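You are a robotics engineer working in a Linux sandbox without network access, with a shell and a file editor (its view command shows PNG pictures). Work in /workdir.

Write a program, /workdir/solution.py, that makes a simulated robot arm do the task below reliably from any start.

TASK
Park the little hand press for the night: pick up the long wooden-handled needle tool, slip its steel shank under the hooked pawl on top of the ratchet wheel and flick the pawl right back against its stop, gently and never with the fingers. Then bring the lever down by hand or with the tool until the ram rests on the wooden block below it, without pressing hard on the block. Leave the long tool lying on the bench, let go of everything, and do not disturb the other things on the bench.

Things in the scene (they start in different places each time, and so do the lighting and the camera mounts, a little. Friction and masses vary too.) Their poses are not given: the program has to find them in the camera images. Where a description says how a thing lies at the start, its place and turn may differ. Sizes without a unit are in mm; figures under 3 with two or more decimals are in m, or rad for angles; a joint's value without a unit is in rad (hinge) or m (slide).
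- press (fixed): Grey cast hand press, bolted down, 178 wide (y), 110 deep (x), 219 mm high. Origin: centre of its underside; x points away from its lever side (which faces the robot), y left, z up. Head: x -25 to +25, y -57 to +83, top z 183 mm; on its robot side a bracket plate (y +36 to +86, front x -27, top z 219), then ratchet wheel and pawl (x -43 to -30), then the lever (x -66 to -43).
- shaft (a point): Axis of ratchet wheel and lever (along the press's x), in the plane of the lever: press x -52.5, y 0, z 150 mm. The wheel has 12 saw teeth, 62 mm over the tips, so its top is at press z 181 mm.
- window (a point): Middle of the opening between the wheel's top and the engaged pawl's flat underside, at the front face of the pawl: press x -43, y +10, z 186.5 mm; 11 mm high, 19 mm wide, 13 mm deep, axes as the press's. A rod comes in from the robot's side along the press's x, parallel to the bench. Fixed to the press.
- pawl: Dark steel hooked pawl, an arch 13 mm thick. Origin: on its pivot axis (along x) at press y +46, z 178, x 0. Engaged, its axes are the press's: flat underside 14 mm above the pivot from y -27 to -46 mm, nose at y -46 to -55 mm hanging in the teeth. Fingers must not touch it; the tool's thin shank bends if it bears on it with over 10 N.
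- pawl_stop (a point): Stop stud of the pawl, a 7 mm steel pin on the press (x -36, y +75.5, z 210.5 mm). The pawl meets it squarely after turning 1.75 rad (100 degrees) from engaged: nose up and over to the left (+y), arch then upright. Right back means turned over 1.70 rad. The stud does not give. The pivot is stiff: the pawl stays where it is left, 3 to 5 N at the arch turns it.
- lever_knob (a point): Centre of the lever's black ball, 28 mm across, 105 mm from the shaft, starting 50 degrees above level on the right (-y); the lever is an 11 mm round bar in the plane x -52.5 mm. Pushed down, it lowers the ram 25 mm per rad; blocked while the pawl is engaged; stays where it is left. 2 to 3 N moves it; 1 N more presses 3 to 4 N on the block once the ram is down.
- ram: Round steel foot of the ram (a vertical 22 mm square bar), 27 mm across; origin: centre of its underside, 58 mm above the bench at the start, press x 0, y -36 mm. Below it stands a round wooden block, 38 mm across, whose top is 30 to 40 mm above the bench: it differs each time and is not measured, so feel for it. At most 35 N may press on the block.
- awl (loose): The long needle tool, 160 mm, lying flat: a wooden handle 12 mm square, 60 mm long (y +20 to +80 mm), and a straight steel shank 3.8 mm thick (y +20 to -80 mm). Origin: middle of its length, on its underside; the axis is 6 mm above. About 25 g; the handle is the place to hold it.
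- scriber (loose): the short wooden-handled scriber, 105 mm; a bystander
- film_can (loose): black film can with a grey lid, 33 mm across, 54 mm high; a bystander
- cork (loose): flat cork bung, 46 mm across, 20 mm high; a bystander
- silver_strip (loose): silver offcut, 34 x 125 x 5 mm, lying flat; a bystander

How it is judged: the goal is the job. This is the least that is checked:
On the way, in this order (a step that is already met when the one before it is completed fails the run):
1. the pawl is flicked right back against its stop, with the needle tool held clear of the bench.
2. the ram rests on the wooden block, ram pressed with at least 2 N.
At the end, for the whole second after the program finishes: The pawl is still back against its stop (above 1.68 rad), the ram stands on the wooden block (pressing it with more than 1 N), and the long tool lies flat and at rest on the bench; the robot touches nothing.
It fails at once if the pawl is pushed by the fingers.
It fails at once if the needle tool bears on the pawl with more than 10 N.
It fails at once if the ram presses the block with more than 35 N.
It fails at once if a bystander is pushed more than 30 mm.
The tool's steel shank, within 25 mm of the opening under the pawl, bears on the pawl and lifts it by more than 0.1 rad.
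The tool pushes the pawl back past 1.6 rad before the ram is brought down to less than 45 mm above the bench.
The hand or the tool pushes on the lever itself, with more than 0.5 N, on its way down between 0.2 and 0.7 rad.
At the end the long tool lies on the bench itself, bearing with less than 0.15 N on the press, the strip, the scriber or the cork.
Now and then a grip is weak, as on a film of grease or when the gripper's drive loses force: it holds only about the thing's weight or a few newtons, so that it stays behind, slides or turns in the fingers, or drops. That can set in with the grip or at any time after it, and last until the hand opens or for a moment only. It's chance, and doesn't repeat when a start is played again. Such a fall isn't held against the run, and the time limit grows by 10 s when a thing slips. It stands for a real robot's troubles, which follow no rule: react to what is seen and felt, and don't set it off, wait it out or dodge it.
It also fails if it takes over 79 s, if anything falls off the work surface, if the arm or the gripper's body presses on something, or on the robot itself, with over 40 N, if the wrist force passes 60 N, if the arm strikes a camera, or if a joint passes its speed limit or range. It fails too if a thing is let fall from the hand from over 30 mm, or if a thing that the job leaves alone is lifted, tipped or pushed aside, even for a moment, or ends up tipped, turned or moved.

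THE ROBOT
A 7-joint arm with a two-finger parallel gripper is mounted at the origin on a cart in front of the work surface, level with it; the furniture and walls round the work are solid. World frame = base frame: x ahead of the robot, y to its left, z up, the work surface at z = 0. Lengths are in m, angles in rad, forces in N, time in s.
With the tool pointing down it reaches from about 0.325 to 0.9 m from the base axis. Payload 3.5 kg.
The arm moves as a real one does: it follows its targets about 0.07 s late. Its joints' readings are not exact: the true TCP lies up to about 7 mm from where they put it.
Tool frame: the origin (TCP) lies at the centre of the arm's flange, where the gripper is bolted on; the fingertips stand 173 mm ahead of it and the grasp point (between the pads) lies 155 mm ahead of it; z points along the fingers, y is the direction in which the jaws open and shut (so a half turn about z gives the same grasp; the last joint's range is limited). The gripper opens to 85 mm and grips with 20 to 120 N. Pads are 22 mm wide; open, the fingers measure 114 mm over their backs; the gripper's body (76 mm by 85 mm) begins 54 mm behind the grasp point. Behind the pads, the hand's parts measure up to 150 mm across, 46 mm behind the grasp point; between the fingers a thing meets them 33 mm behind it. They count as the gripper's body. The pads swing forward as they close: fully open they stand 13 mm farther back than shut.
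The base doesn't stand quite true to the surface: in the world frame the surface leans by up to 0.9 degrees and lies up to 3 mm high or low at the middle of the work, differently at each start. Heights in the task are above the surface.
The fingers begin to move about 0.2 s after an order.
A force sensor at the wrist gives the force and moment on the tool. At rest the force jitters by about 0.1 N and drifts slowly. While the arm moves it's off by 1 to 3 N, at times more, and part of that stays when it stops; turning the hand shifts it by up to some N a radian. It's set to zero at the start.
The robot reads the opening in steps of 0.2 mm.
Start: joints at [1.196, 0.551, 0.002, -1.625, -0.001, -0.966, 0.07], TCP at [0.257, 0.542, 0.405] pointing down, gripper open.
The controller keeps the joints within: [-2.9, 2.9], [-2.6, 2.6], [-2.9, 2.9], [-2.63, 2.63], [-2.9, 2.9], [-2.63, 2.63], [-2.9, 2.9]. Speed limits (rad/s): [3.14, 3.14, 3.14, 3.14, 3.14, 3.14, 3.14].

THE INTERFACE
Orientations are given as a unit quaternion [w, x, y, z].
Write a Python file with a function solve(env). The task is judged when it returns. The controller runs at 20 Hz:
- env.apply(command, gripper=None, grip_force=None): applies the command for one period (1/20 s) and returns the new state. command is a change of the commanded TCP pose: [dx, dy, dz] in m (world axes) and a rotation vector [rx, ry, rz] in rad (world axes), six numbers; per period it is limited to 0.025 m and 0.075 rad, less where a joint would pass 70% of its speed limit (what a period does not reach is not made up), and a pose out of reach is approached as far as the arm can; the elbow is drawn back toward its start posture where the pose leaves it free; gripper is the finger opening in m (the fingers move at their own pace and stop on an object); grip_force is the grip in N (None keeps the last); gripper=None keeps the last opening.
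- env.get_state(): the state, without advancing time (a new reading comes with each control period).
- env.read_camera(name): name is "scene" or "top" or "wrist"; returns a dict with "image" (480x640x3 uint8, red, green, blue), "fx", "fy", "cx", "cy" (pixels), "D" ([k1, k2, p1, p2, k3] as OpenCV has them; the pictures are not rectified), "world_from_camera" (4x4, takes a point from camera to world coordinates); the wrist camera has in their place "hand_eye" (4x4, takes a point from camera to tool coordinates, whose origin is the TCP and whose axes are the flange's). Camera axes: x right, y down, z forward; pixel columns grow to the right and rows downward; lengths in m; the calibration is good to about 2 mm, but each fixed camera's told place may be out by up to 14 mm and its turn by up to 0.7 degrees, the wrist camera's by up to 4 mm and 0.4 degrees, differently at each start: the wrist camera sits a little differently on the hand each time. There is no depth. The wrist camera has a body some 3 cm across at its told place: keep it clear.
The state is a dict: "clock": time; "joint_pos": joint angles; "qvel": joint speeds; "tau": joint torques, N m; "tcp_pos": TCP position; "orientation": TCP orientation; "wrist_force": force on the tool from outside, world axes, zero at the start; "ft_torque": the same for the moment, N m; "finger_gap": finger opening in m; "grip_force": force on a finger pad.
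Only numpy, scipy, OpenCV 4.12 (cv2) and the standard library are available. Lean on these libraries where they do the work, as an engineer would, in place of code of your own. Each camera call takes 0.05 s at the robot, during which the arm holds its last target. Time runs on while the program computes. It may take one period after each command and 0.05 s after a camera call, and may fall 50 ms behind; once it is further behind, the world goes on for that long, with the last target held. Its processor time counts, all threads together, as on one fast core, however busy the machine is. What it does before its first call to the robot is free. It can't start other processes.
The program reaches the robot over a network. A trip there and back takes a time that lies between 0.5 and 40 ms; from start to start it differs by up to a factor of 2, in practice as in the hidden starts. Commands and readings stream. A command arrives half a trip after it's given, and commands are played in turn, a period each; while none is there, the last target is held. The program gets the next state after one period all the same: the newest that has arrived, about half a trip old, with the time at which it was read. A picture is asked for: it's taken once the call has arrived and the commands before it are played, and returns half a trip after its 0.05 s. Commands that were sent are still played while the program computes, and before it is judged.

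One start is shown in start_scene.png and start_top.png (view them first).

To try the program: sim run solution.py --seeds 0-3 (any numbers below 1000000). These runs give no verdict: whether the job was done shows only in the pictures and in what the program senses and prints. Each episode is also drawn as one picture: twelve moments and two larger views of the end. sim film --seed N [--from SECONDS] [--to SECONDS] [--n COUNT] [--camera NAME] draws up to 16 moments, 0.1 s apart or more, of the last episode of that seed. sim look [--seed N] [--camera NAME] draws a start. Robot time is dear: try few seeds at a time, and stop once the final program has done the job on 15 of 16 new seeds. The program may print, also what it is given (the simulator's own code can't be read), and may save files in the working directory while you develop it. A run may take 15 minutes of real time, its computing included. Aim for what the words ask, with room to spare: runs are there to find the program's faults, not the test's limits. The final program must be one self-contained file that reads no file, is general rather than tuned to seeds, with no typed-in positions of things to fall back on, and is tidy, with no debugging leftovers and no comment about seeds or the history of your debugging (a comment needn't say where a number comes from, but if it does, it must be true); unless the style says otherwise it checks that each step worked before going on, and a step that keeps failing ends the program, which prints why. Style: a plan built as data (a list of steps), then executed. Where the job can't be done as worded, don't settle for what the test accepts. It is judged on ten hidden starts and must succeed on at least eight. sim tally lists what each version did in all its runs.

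View /workdir/start_scene.png

View /workdir/start_top.png

```bash
cd /workdir; ls -la; sim --help; nproc; python3 -c "import cv2,scipy,numpy;print(cv2.__version__,scipy.__version__,numpy.__version__)"; python3 -c "import matplotlib"
```

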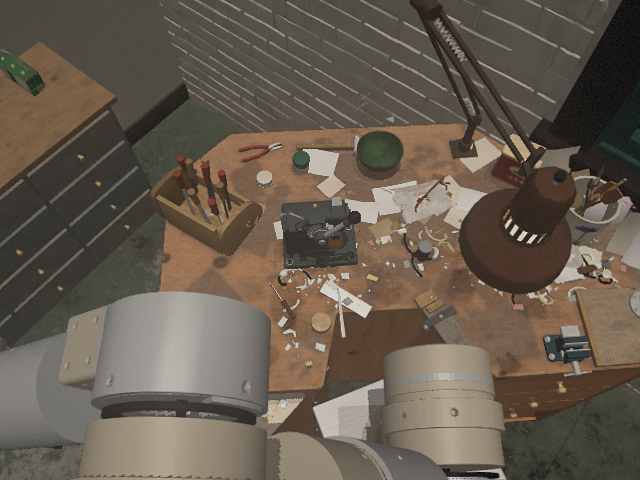

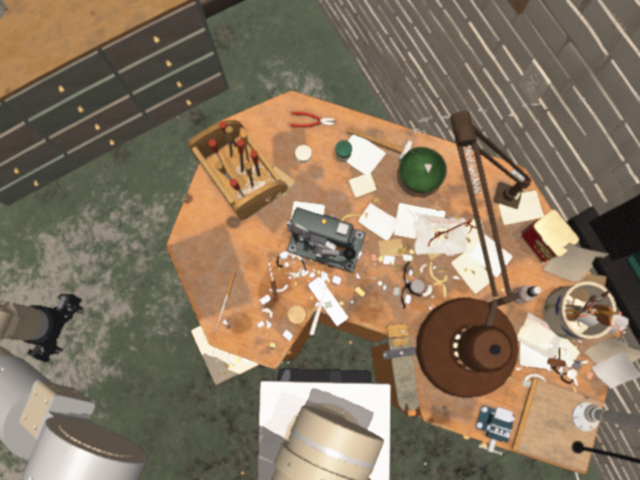

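```text
total 1012
drwxr-xr-x  3 agent agent   4096 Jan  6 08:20 .
drwxr-xr-x 23 root  root    4096 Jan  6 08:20 ..
drwxr-xr-x  2 agent agent   4096 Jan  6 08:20 pics
-rw-r--r--  1 agent agent 520390 Jan  1  1970 start_scene.png
-rw-r--r--  1 agent agent 495847 Jan  1  1970 start_top.png
usage: sim [-h] {run,look,film,tally} ...

positional arguments:
  {run,look,film,tally}

options:
  -h, --help            show this help message and exit
4
4.12.0 1.16.1 2.3.5
Traceback (most recent call last):
  File "<string>", line 1, in <module>
    import matplotlib
ModuleNotFoundError: No module named 'matplotlib'
```

```bash
cd /workdir; for c in run look film tally; do sim $c --help; done; ls pics; for s in 0 1 2 3; do sim look --seed $s --camera top; done; sim look --seed 0 --camera wrist; ls pics
```

```text
usage: sim run [-h] [--seeds SEEDS] [--film] program

positional arguments:
  program

options:
  -h, --help     show this help message and exit
  --seeds SEEDS
  --film
usage: sim look [-h] [--seed SEED] [--camera CAMERA]

options:
  -h, --help       show this help message and exit
  --seed SEED
  --camera CAMERA
usage: sim film [-h] [--seed SEED] [--from START] [--to STOP] [--n N]
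                [--camera CAMERA]

options:
  -h, --help       show this help message and exit
  --seed SEED
  --from START
  --to STOP
  --n N
  --camera CAMERA
usage: sim tally [-h] [program]

positional arguments:
  program

options:
  -h, --help  show this help message and exit
picture: /workdir/pics/look_1.png
picture: /workdir/pics/look_2.png
picture: /workdir/pics/look_3.png
picture: /workdir/pics/look_4.png
picture: /workdir/pics/look_5.png
look_1.png
look_2.png
look_3.png
look_4.png
look_5.png
```

```bash
cd /workdir; python3 -c "
import cv2,numpy as np
ims=[cv2.imread(f'pics/look_{i}.png') for i in range(1,6)]
print([i.shape for i in ims])
c=[cv2.resize(i[130:420,140:480],None,fx=2.5,fy=2.5,interpolation=cv2.INTER_CUBIC) for i in ims[:4]]
cv2.imwrite('m.png',np.vstack([np.hstack(c[:2]),np.hstack(c[2:])]))"
```

View /workdir/m.png

View /workdir/pics/look_5.png

```text
[(480, 640, 3), (480, 640, 3), (480, 640, 3), (480, 640, 3), (480, 640, 3)]
```

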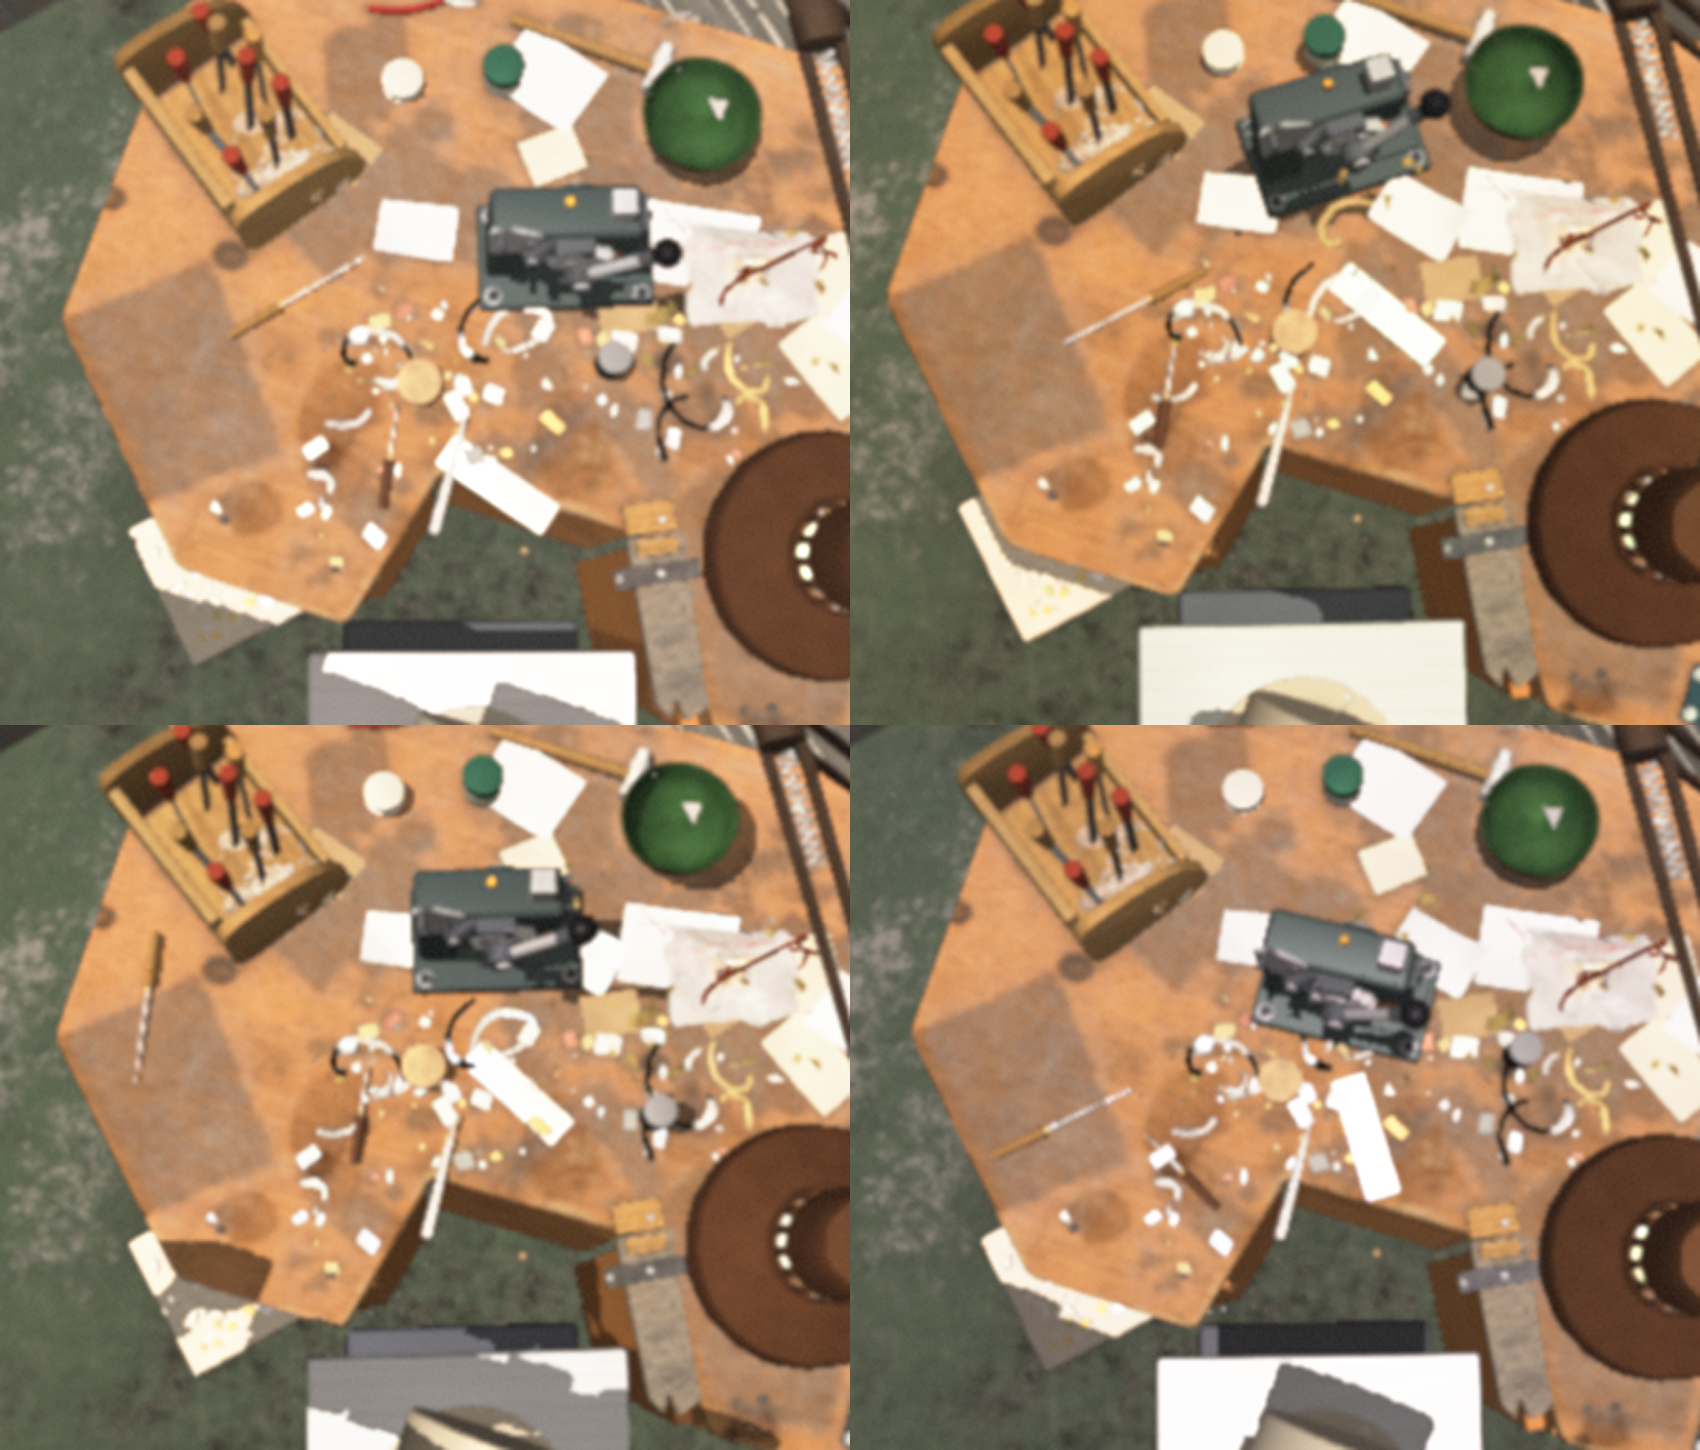

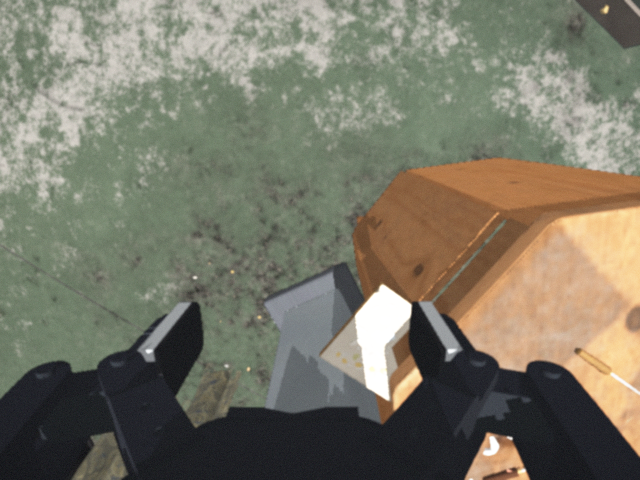

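```bash
cd /workdir; mkdir -p d; cat > p0.py <<'E'
import numpy as np, pickle, cv2
np.set_printoptions(precision=4,suppress=True)
def solve(env):
    s=env.get_state(); print(s)
    for n in ('scene','top','wrist'):
        c=env.read_camera(n); print(n,{k:v for k,v in c.items() if k!='image'})
        pickle.dump(c,open(f'd/p0_{n}.pkl','wb'))
    import os,sys; print(os.getcwd(), sys.argv, [a for a in dir(env) if a[0]!='_'])
E
sim run p0.py --seeds 0; ls d pics
```

```text
seed 0: ran (1.47 s)
  peaks (forces smoothed over 0.04 s; joint_speed as a share of its limit): {'wrist_N': 0.16, 'joint_speed': 0.0}
  printed:
    {'clock': 0.0, 'joint_pos': array([ 1.1958,  0.5514,  0.0033, -1.63  ,  0.0001, -0.9655,  0.0703]), 'qvel': array([-0.0027, -0.0004, -0.002 , -0.0007, -0.0004,  0.0009,  0.0005]), 'tau': array([ -0.0941, -70.2081,  -5.8257,  16.948 ,  -1.2073,  -0.0906,
             0.0212]), 'tcp_pos': array([0.2555, 0.5407, 0.4028]), 'orientation': array([ 0.0008,  0.8449,  0.5349, -0.0027]), 'wrist_force': array([0., 0., 0.]), 'ft_torque': array([-0.0016, -0.001 , -0.0024]), 'grip_force': 0.0, 'finger_gap': 0.08542799999999999}
    scene {'fx': 530.6563259643771, 'fy': 530.6563259643771, 'cx': 318.4490305325138, 'cy': 236.45489570981238, 'D': array([-0.0555,  0.    ,  0.    ,  0.    ,  0.    ]), 'world_from_camera': array([[-0.4399, -0.795 ,  0.4176, -0.0357],
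           [-0.8977,  0.4024, -0.1797,  0.1966],
           [-0.0251, -0.4539, -0.8907,  1.1566],
           [ 0.    ,  0.    ,  0.    ,  1.    ]])}
    top {'fx': 576.2815352197654, 'fy': 576.2815352197654, 'cx': 317.33492637301595, 'cy': 251.20857775037257, 'D': array([-0.1272,  0.    ,  0.    ,  0.    ,  0.    ]), 'world_from_camera': array([[-0.0104, -0.9806,  0.1959,  0.2177],
           [-0.9999,  0.0117,  0.0058,  0.0169],
           [-0.008 , -0.1958, -0.9806,  1.446 ],
           [ 0.    ,  0.    ,  0.    ,  1.    ]])}
    wrist {'fx': 350.12383750316644, 'fy': 350.12383750316644, 'cx': 324.46852841524765, 'cy': 239.85069801178926, 'D': array([-0.0699,  0.    ,  0.    ,  0.    ,  0.    ]), 'hand_eye': array([[-0.0012, -0.9621, -0.2728,  0.0688],
           [ 1.    , -0.0008, -0.0014,  0.0083],
           [ 0.0012, -0.2728,  0.9621,  0.0302],
           [ 0.    ,  0.    ,  0.    ,  1.    ]])}
    /workdir ['-c', '4', 'p0.py'] ['MotionError', 'apply', 'get_state', 'read_camera']
1 run
d:
p0_scene.pkl
p0_top.pkl
p0_wrist.pkl

pics:
look_1.png
look_2.png
look_3.png
look_4.png
look_5.png
```

```bash
cd /workdir; cat > base.py <<'E'
import numpy as np, pickle, cv2
from scipy.spatial.transform import Rotation as Rot
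np.set_printoptions(precision=4,suppress=True)
def Rq(q): return Rot.from_quat([q[1],q[2],q[3],q[0]]).as_matrix()
def down(yaw,tilt=0): return Rot.from_euler('z',yaw).as_matrix()@np.diag([1.,-1,-1])@Rot.from_euler('y',tilt).as_matrix()
class A:
    def __init__(s,env):
        s.env=env; s.s=env.get_state(); s.p=s.s['tcp_pos'].copy(); s.R=Rq(s.s['orientation']); s.log=[]; s.pics=[]
    def step(s,p,R,**k):
        s.s=s.env.apply(np.r_[p-s.p,Rot.from_matrix(R@s.R.T).as_rotvec()],**k); s.p=p.copy(); s.R=R; s.log.append(dict(s.s,cp=s.p,cR=R))
    def wait(s,n,**k):
        for i in range(n): s.step(s.p,s.R,**k)
    def move(s,p,R,v=0.25,w=0.9):
        p=np.array(p,float); p0,R0=s.p,s.R; rv=Rot.from_matrix(R@R0.T).as_rotvec()
        n=int(max(np.linalg.norm(p-p0)/v,np.linalg.norm(rv)/w,0.3)*1.5*20)+1
        for i in range(1,n+1):
            u=i/n;u=u*u*(3-2*u); s.step(p0+(p-p0)*u,Rot.from_rotvec(rv*u).as_matrix()@R0)
    def pic(s,n='wrist'):
        c=s.env.read_camera(n); c['state']=s.env.get_state(); c['name']=n; s.pics.append(c); return c
E
cat > p1.py <<'E'
import sys; sys.path.insert(0,'/workdir')
from base import *
def solve(env):
    a=A(env); a.pic('top'); a.pic('scene')
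    for p,y,t in [((0.42,0.22,0.40),0.5,0),((0.42,0.22,0.30),0.0,0),((0.42,0.0,0.46),0,0.2),((0.42,-0.10,0.46),0,0.2),((0.47,-0.10,0.44),0,0),((0.36,-0.10,0.42),0,0.3),((0.36,-0.10,0.36),0,0.3),((0.36,-0.05,0.36),0,0.3),((0.33,-0.09,0.33),0,0.5),((0.33,-0.02,0.33),-0.4,0.5),((0.36,0.04,0.38),-0.7,0.5),((0.36,-0.14,0.40),0.3,0.4),((0.40,-0.09,0.345),0,0.0),((0.40,0.1,0.45),0,0.0)]:
        a.move(p,down(y,t)); a.wait(6); a.pic(); print(a.s['tcp_pos']-a.p,a.s['joint_pos'],a.s['wrist_force'])
    a.wait(15,gripper=0.0); a.pic();a.pic('top'); a.pic('scene')
    pickle.dump((a.log,a.pics),open('d/p1.pkl','wb'))
E
sim run p1.py --seeds 0; ls pics
```

```text
seed 0: ran (20.58 s)
  peaks (forces smoothed over 0.04 s; joint_speed as a share of its limit): {'wrist_N': 1.42, 'joint_speed': 0.71}
  printed:
    [0.0014 0.0018 0.0018] [ 0.7256  0.4259 -0.2069 -1.8989  0.1141 -0.823  -0.04  ] [ 1.3497 -0.673  -0.2365]
    [0.0017 0.0017 0.0026] [ 0.7385  0.6025 -0.2377 -1.9645  0.2334 -0.595   0.3488] [ 1.9604 -1.6507 -0.0148]
    [0.0018 0.0018 0.0018] [ 0.3806  0.2344 -0.314  -2.0093  0.0826 -0.7062  0.0248] [ 1.8914 -1.7734  0.4095]
    [0.0018 0.0022 0.002 ] [ 0.0908  0.2442 -0.2786 -1.9781  0.152  -0.7306 -0.2767] [ 1.7485 -1.6049  0.4869]
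    [0.0012 0.0015 0.003 ] [ 0.0384  0.3789 -0.2103 -1.8373  0.0964 -0.9274 -0.2137] [ 1.9131 -1.548   0.0878]
    [0.0019 0.0014 0.002 ] [ 0.0294  0.1737 -0.2345 -2.1998  0.2104 -0.4815 -0.3677] [ 1.8562 -1.5576  0.5695]
    [0.0019 0.0015 0.0025] [-0.0684  0.2743 -0.1432 -2.2806  0.3326 -0.3027 -0.5032] [ 2.0102 -1.7279  0.882 ]
    [0.0014 0.001  0.0023] [ 0.1601  0.2844 -0.226  -2.2977  0.2858 -0.27   -0.309 ] [ 1.9553 -1.6553  0.7373]
    [0.0066 0.008  0.0059] [-0.5854  0.1699  0.4933 -2.5551  0.5714  0.045  -0.6909] [ 1.5941 -1.4034  0.9394]
    [0.0068 0.0047 0.0051] [ 0.5434  0.4407 -0.5171 -2.3222  0.8285 -0.0024 -0.3393] [ 1.3771 -2.4956  1.1447]
    [0.0065 0.0041 0.0049] [ 1.0741  0.7386 -1.0283 -2.1055  0.7126 -0.3651  0.3175] [ 1.5716 -3.5775  1.1304]
    [0.0062 0.0042 0.0054] [-0.3197  0.1954 -0.0597 -2.177   0.5142 -0.5408 -1.115 ] [ 1.565  -1.1641  0.8986]
    [0.0067 0.004  0.0057] [ 0.0645  0.4425 -0.2365 -2.0722  0.1835 -0.6727 -0.3166] [ 1.9662 -1.5759  0.0175]
    [0.0064 0.0039 0.0053] [ 0.4913  0.2597 -0.1847 -1.962   0.0884 -0.9452  0.2397] [ 2.0822 -1.6751 -0.032 ]
seed 0 drawn, picture: /workdir/pics/film_2_0.png
1 run
film_2_0.png
look_1.png
look_2.png
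look_3.png
look_4.png
look_5.png
```

```bash
cd /workdir; cat > mont.py <<'E'
import cv2,numpy as np
def mont(ims,nc,f):
    ims=list(ims)
    while len(ims)%nc: ims.append(np.zeros_like(ims[0]))
    cv2.imwrite(f,np.vstack([np.hstack(ims[i:i+nc]) for i in range(0,len(ims),nc)])[...,::-1])
E
python3 -c "
import pickle
from mont import *
l,p=pickle.load(open('d/p1.pkl','rb'))
mont([c['image'] for c in p[2:14]],3,'m.png')"
```

View /workdir/m.png

View /workdir/pics/film_2_0.png

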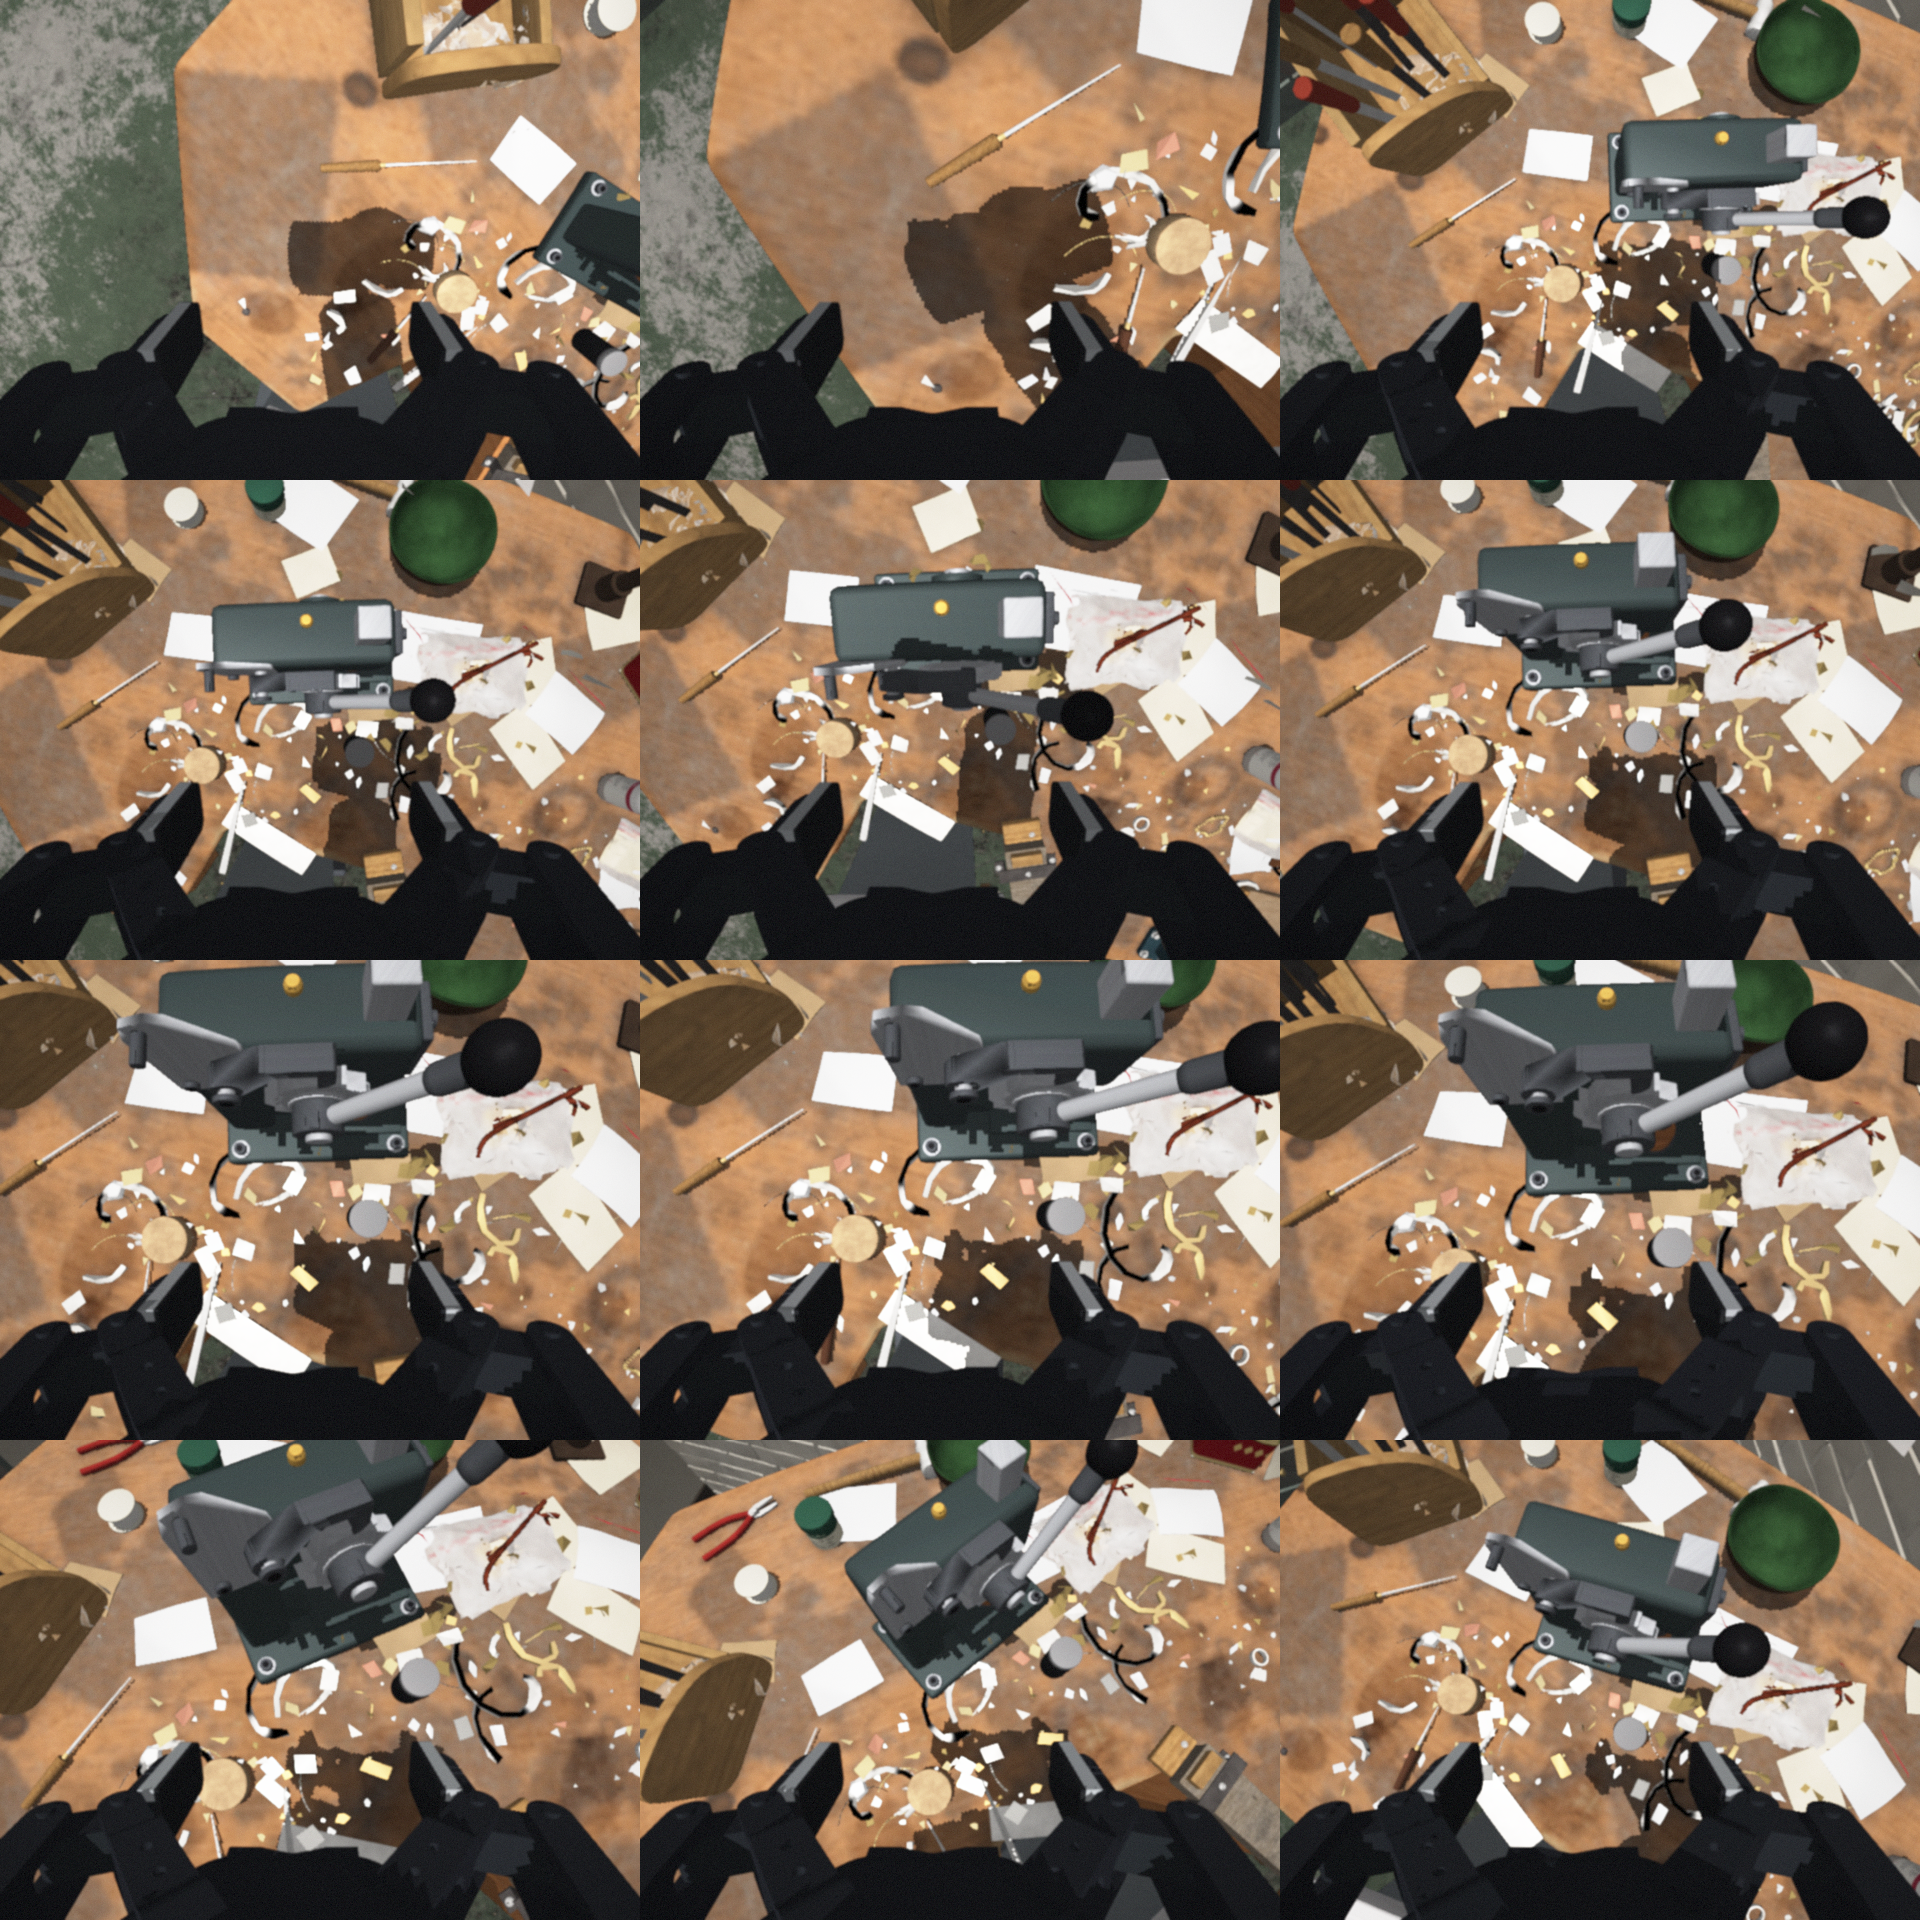

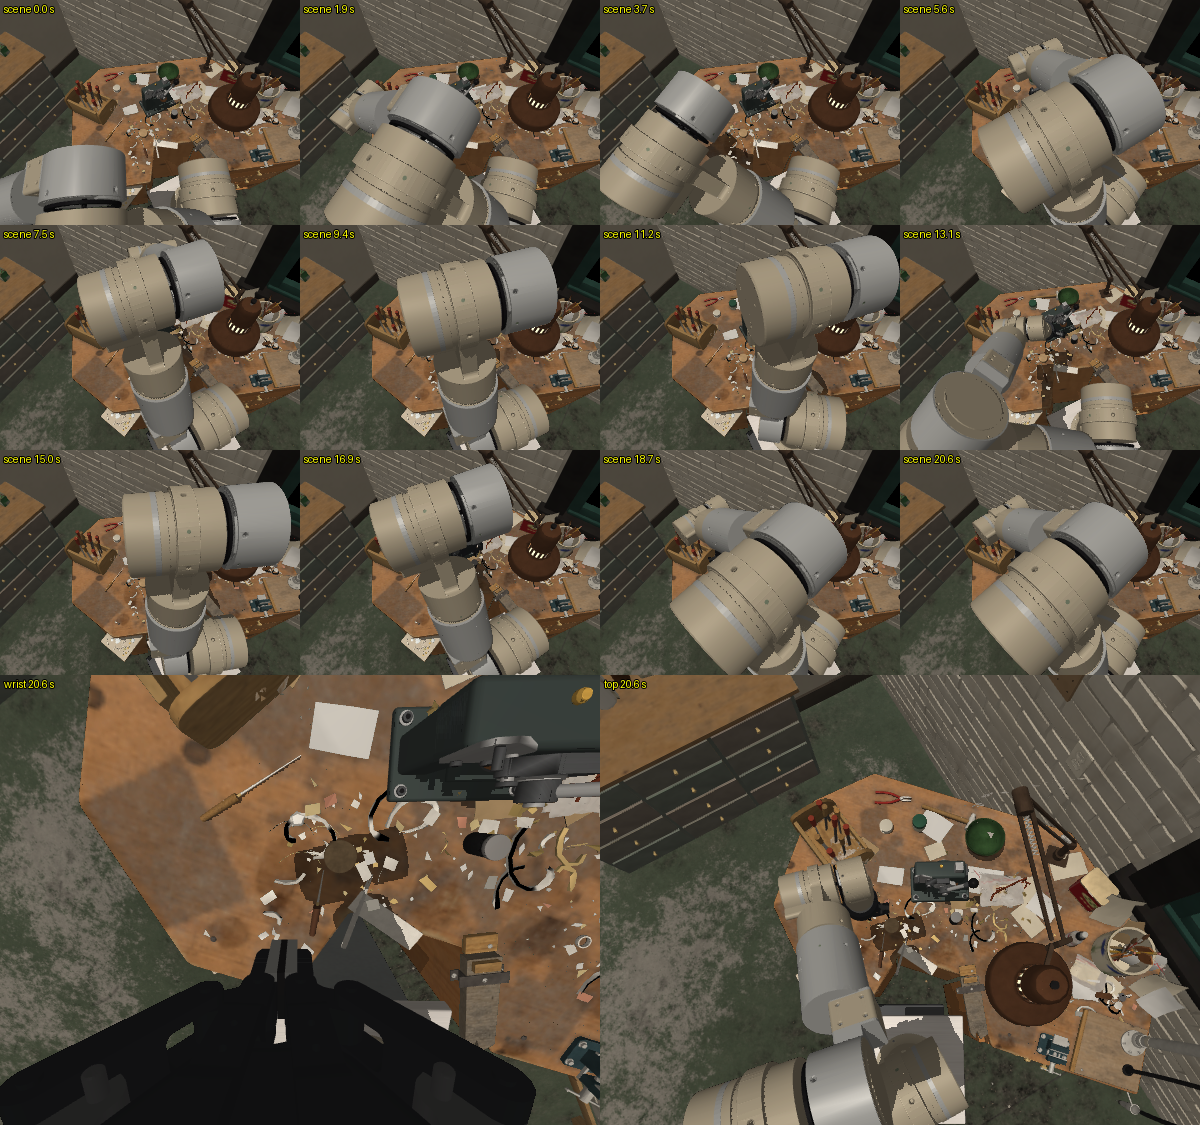

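```bash
cd /workdir; cat > kin.py <<'E'
from base import *
from scipy.optimize import least_squares
l,p=pickle.load(open('d/p1.pkl','rb'))
Q=np.array([s['joint_pos'] for s in l]);P=np.array([s['tcp_pos'] for s in l]);RR=np.array([Rq(s['orientation']) for s in l])
import itertools
for sg in itertools.product([1,-1],repeat=6):
    sg=(1,)+sg
    R=Rot.identity(len(Q)); Rs=[]
    for i,ax in enumerate('zyzyzyz'):
        R=R*Rot.from_euler(ax,sg[i]*Q[:,i]); Rs.append(R.as_matrix())
    D=Rot.from_matrix(np.transpose(Rs[-1],(0,2,1))@RR)
    e=(D*D[0].inv()).magnitude().max()
    if e<0.05:
        print(sg,e,D[0].as_matrix())
        A_=np.concatenate([Rs[0][:,:,[0,1,2]],Rs[2][:,:,[0,1]],Rs[1][:,:,[0,2]],Rs[3][:,:,[0,2]],Rs[4][:,:,[0,1]],Rs[5][:,:,[0,2]]],2).reshape(-1,13)
        x=np.linalg.lstsq(A_,P.ravel(),rcond=None)[0]; print(x,np.abs(A_@x-P.ravel()).max())
for s in l[:70:2]: print(round(s['clock'],3),s['tcp_pos']-s['cp'],s['wrist_force'])
for s in l[-16:]: print(s['clock'],s['finger_gap'],s['grip_force'],s['wrist_force'])
E
python3 kin.py; python3 -c "
import pickle
from mont import *
l,p=pickle.load(open('d/p1.pkl','rb'))
mont([cv2.resize(p[i]['image'][0:260,100:600],None,fx=2,fy=2,interpolation=cv2.INTER_CUBIC) for i in (8,9,10,11,12,14)],2,'m.png')"
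```

View /workdir/m.png

```text
(1, 1, 1, -1, 1, -1, 1) 7.630303812744444e-16 [[-1.     -0.0003  0.    ]
 [ 0.0003 -1.     -0.    ]
 [ 0.     -0.      1.    ]]
[-0.      0.1172  0.3439  0.     -0.0943 -0.      0.5265  0.      0.3921
 -0.     -0.0643  0.      0.1645] 6.106226635438361e-16
0.158 [-0.0003  0.0005  0.    ] [-0.1599  0.1062  0.0001]
0.258 [-0.0021  0.004   0.0003] [-0.6017  0.7045 -0.116 ]
0.358 [-0.0028  0.0069  0.0009] [-0.6229  1.1606  0.3243]
0.458 [-0.003   0.0086  0.0015] [-0.2318  0.3723  0.1438]
0.558 [-0.0035  0.0103  0.0019] [-0.5269  0.9429 -0.5245]
0.658 [-0.0041  0.0118  0.0022] [-0.3528  0.6383  0.1137]
0.758 [-0.0046  0.0131  0.0023] [-1.1846 -0.4603  0.5523]
0.858 [-0.0051  0.0142  0.0024] [ 0.4879 -0.7072 -0.0803]
0.958 [-0.0054  0.015   0.0024] [-0.4198 -0.3443 -0.2086]
1.058 [-0.0057  0.0156  0.0025] [ 0.2136  0.6273 -0.0381]
1.158 [-0.0059  0.0159  0.0024] [ 0.7319  0.1413 -0.0189]
1.258 [-0.0059  0.016   0.0024] [ 0.2192 -0.0159 -0.0548]
1.358 [-0.0058  0.0158  0.0024] [ 0.6199  1.0879 -0.7218]
1.458 [-0.0056  0.0154  0.0025] [ 0.8442 -0.4598 -0.5129]
1.558 [-0.0053  0.0146  0.0025] [0.3329 0.0509 0.1867]
1.658 [-0.0048  0.0137  0.0026] [ 1.2738 -0.4338  0.3543]
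1.758 [-0.0042  0.0124  0.0025] [ 0.9243 -0.1856 -0.5945]
1.858 [-0.0035  0.0109  0.0025] [ 1.7252 -1.2402 -0.1976]
1.958 [-0.0026  0.0092  0.0025] [ 1.7741 -1.2816 -0.1292]
2.058 [-0.0017  0.0076  0.0025] [ 1.4004 -0.7863 -0.0043]
2.158 [-0.0007  0.0056  0.0025] [ 1.0604 -0.7319 -0.3339]
2.258 [0.0005 0.0033 0.0024] [ 1.4604 -0.6422  0.2833]
2.358 [0.0016 0.0007 0.0022] [ 1.3798 -1.0778 -0.2651]
2.458 [0.0015 0.0014 0.0016] [ 1.2002 -0.4122 -0.3184]
2.558 [0.0013 0.0018 0.0017] [ 1.2603 -0.5974 -0.0382]
2.717 [0.0014 0.0017 0.0029] [ 1.213  -0.4926 -0.17  ]
2.817 [0.0018 0.0016 0.0089] [ 1.3993 -0.8752  0.9738]
2.917 [0.0019 0.0019 0.0126] [ 1.9031 -0.6023  0.2865]
3.017 [0.0019 0.0017 0.0143] [ 1.0024 -2.1239  1.122 ]
3.117 [0.0019 0.0018 0.0146] [ 1.9183 -0.9568 -0.2531]
3.217 [0.0019 0.0019 0.0136] [ 1.4005 -1.9778  0.3636]
3.317 [0.0018 0.002  0.0111] [ 2.3624 -2.4714 -0.3783]
3.417 [0.0018 0.002  0.0072] [ 1.1128 -1.7471 -0.2217]
3.517 [0.0016 0.0021 0.0021] [ 2.0841 -1.2826 -1.2678]
3.617 [0.0015 0.0015 0.0005] [ 1.6285 -2.0063 -0.5682]
18.2917 0.08542799999999999 0.0 [ 2.0822 -1.6751 -0.032 ]
18.4083 0.08542799999999999 0.0 [ 1.9781 -1.7759  0.0091]
18.4583 0.08542799999999999 0.0 [ 1.8075 -1.7838 -0.0201]
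18.5083 0.08542799999999999 0.0 [ 1.8884 -1.731   0.0731]
18.5583 0.08542799999999999 0.0 [ 1.7372 -1.7632  0.0694]
18.6083 0.080908 0.0 [ 1.8562 -1.7788 -0.0111]
18.6583 0.074354 0.0 [ 2.     -1.7216 -0.1674]
18.7083 0.06734799999999999 0.0 [ 1.9019 -1.6461  0.0349]
18.7583 0.060342 0.0 [ 1.7887 -1.6928 -0.0289]
18.8083 0.052884 0.0 [ 1.906  -1.6321 -0.0301]
18.8583 0.0452 0.0 [ 1.8534 -1.589  -0.0399]
18.9083 0.037516 0.0 [ 1.9667 -1.7728 -0.0726]
18.9583 0.029606 0.0 [ 1.9004 -1.7794 -0.0185]
19.0083 0.02147 0.0 [ 1.8457 -1.795  -0.2164]
19.0583 0.01356 0.0 [ 1.8429 -1.8236 -0.0427]
19.1083 0.005876 0.0 [ 1.936  -1.8668 -0.0841]
```

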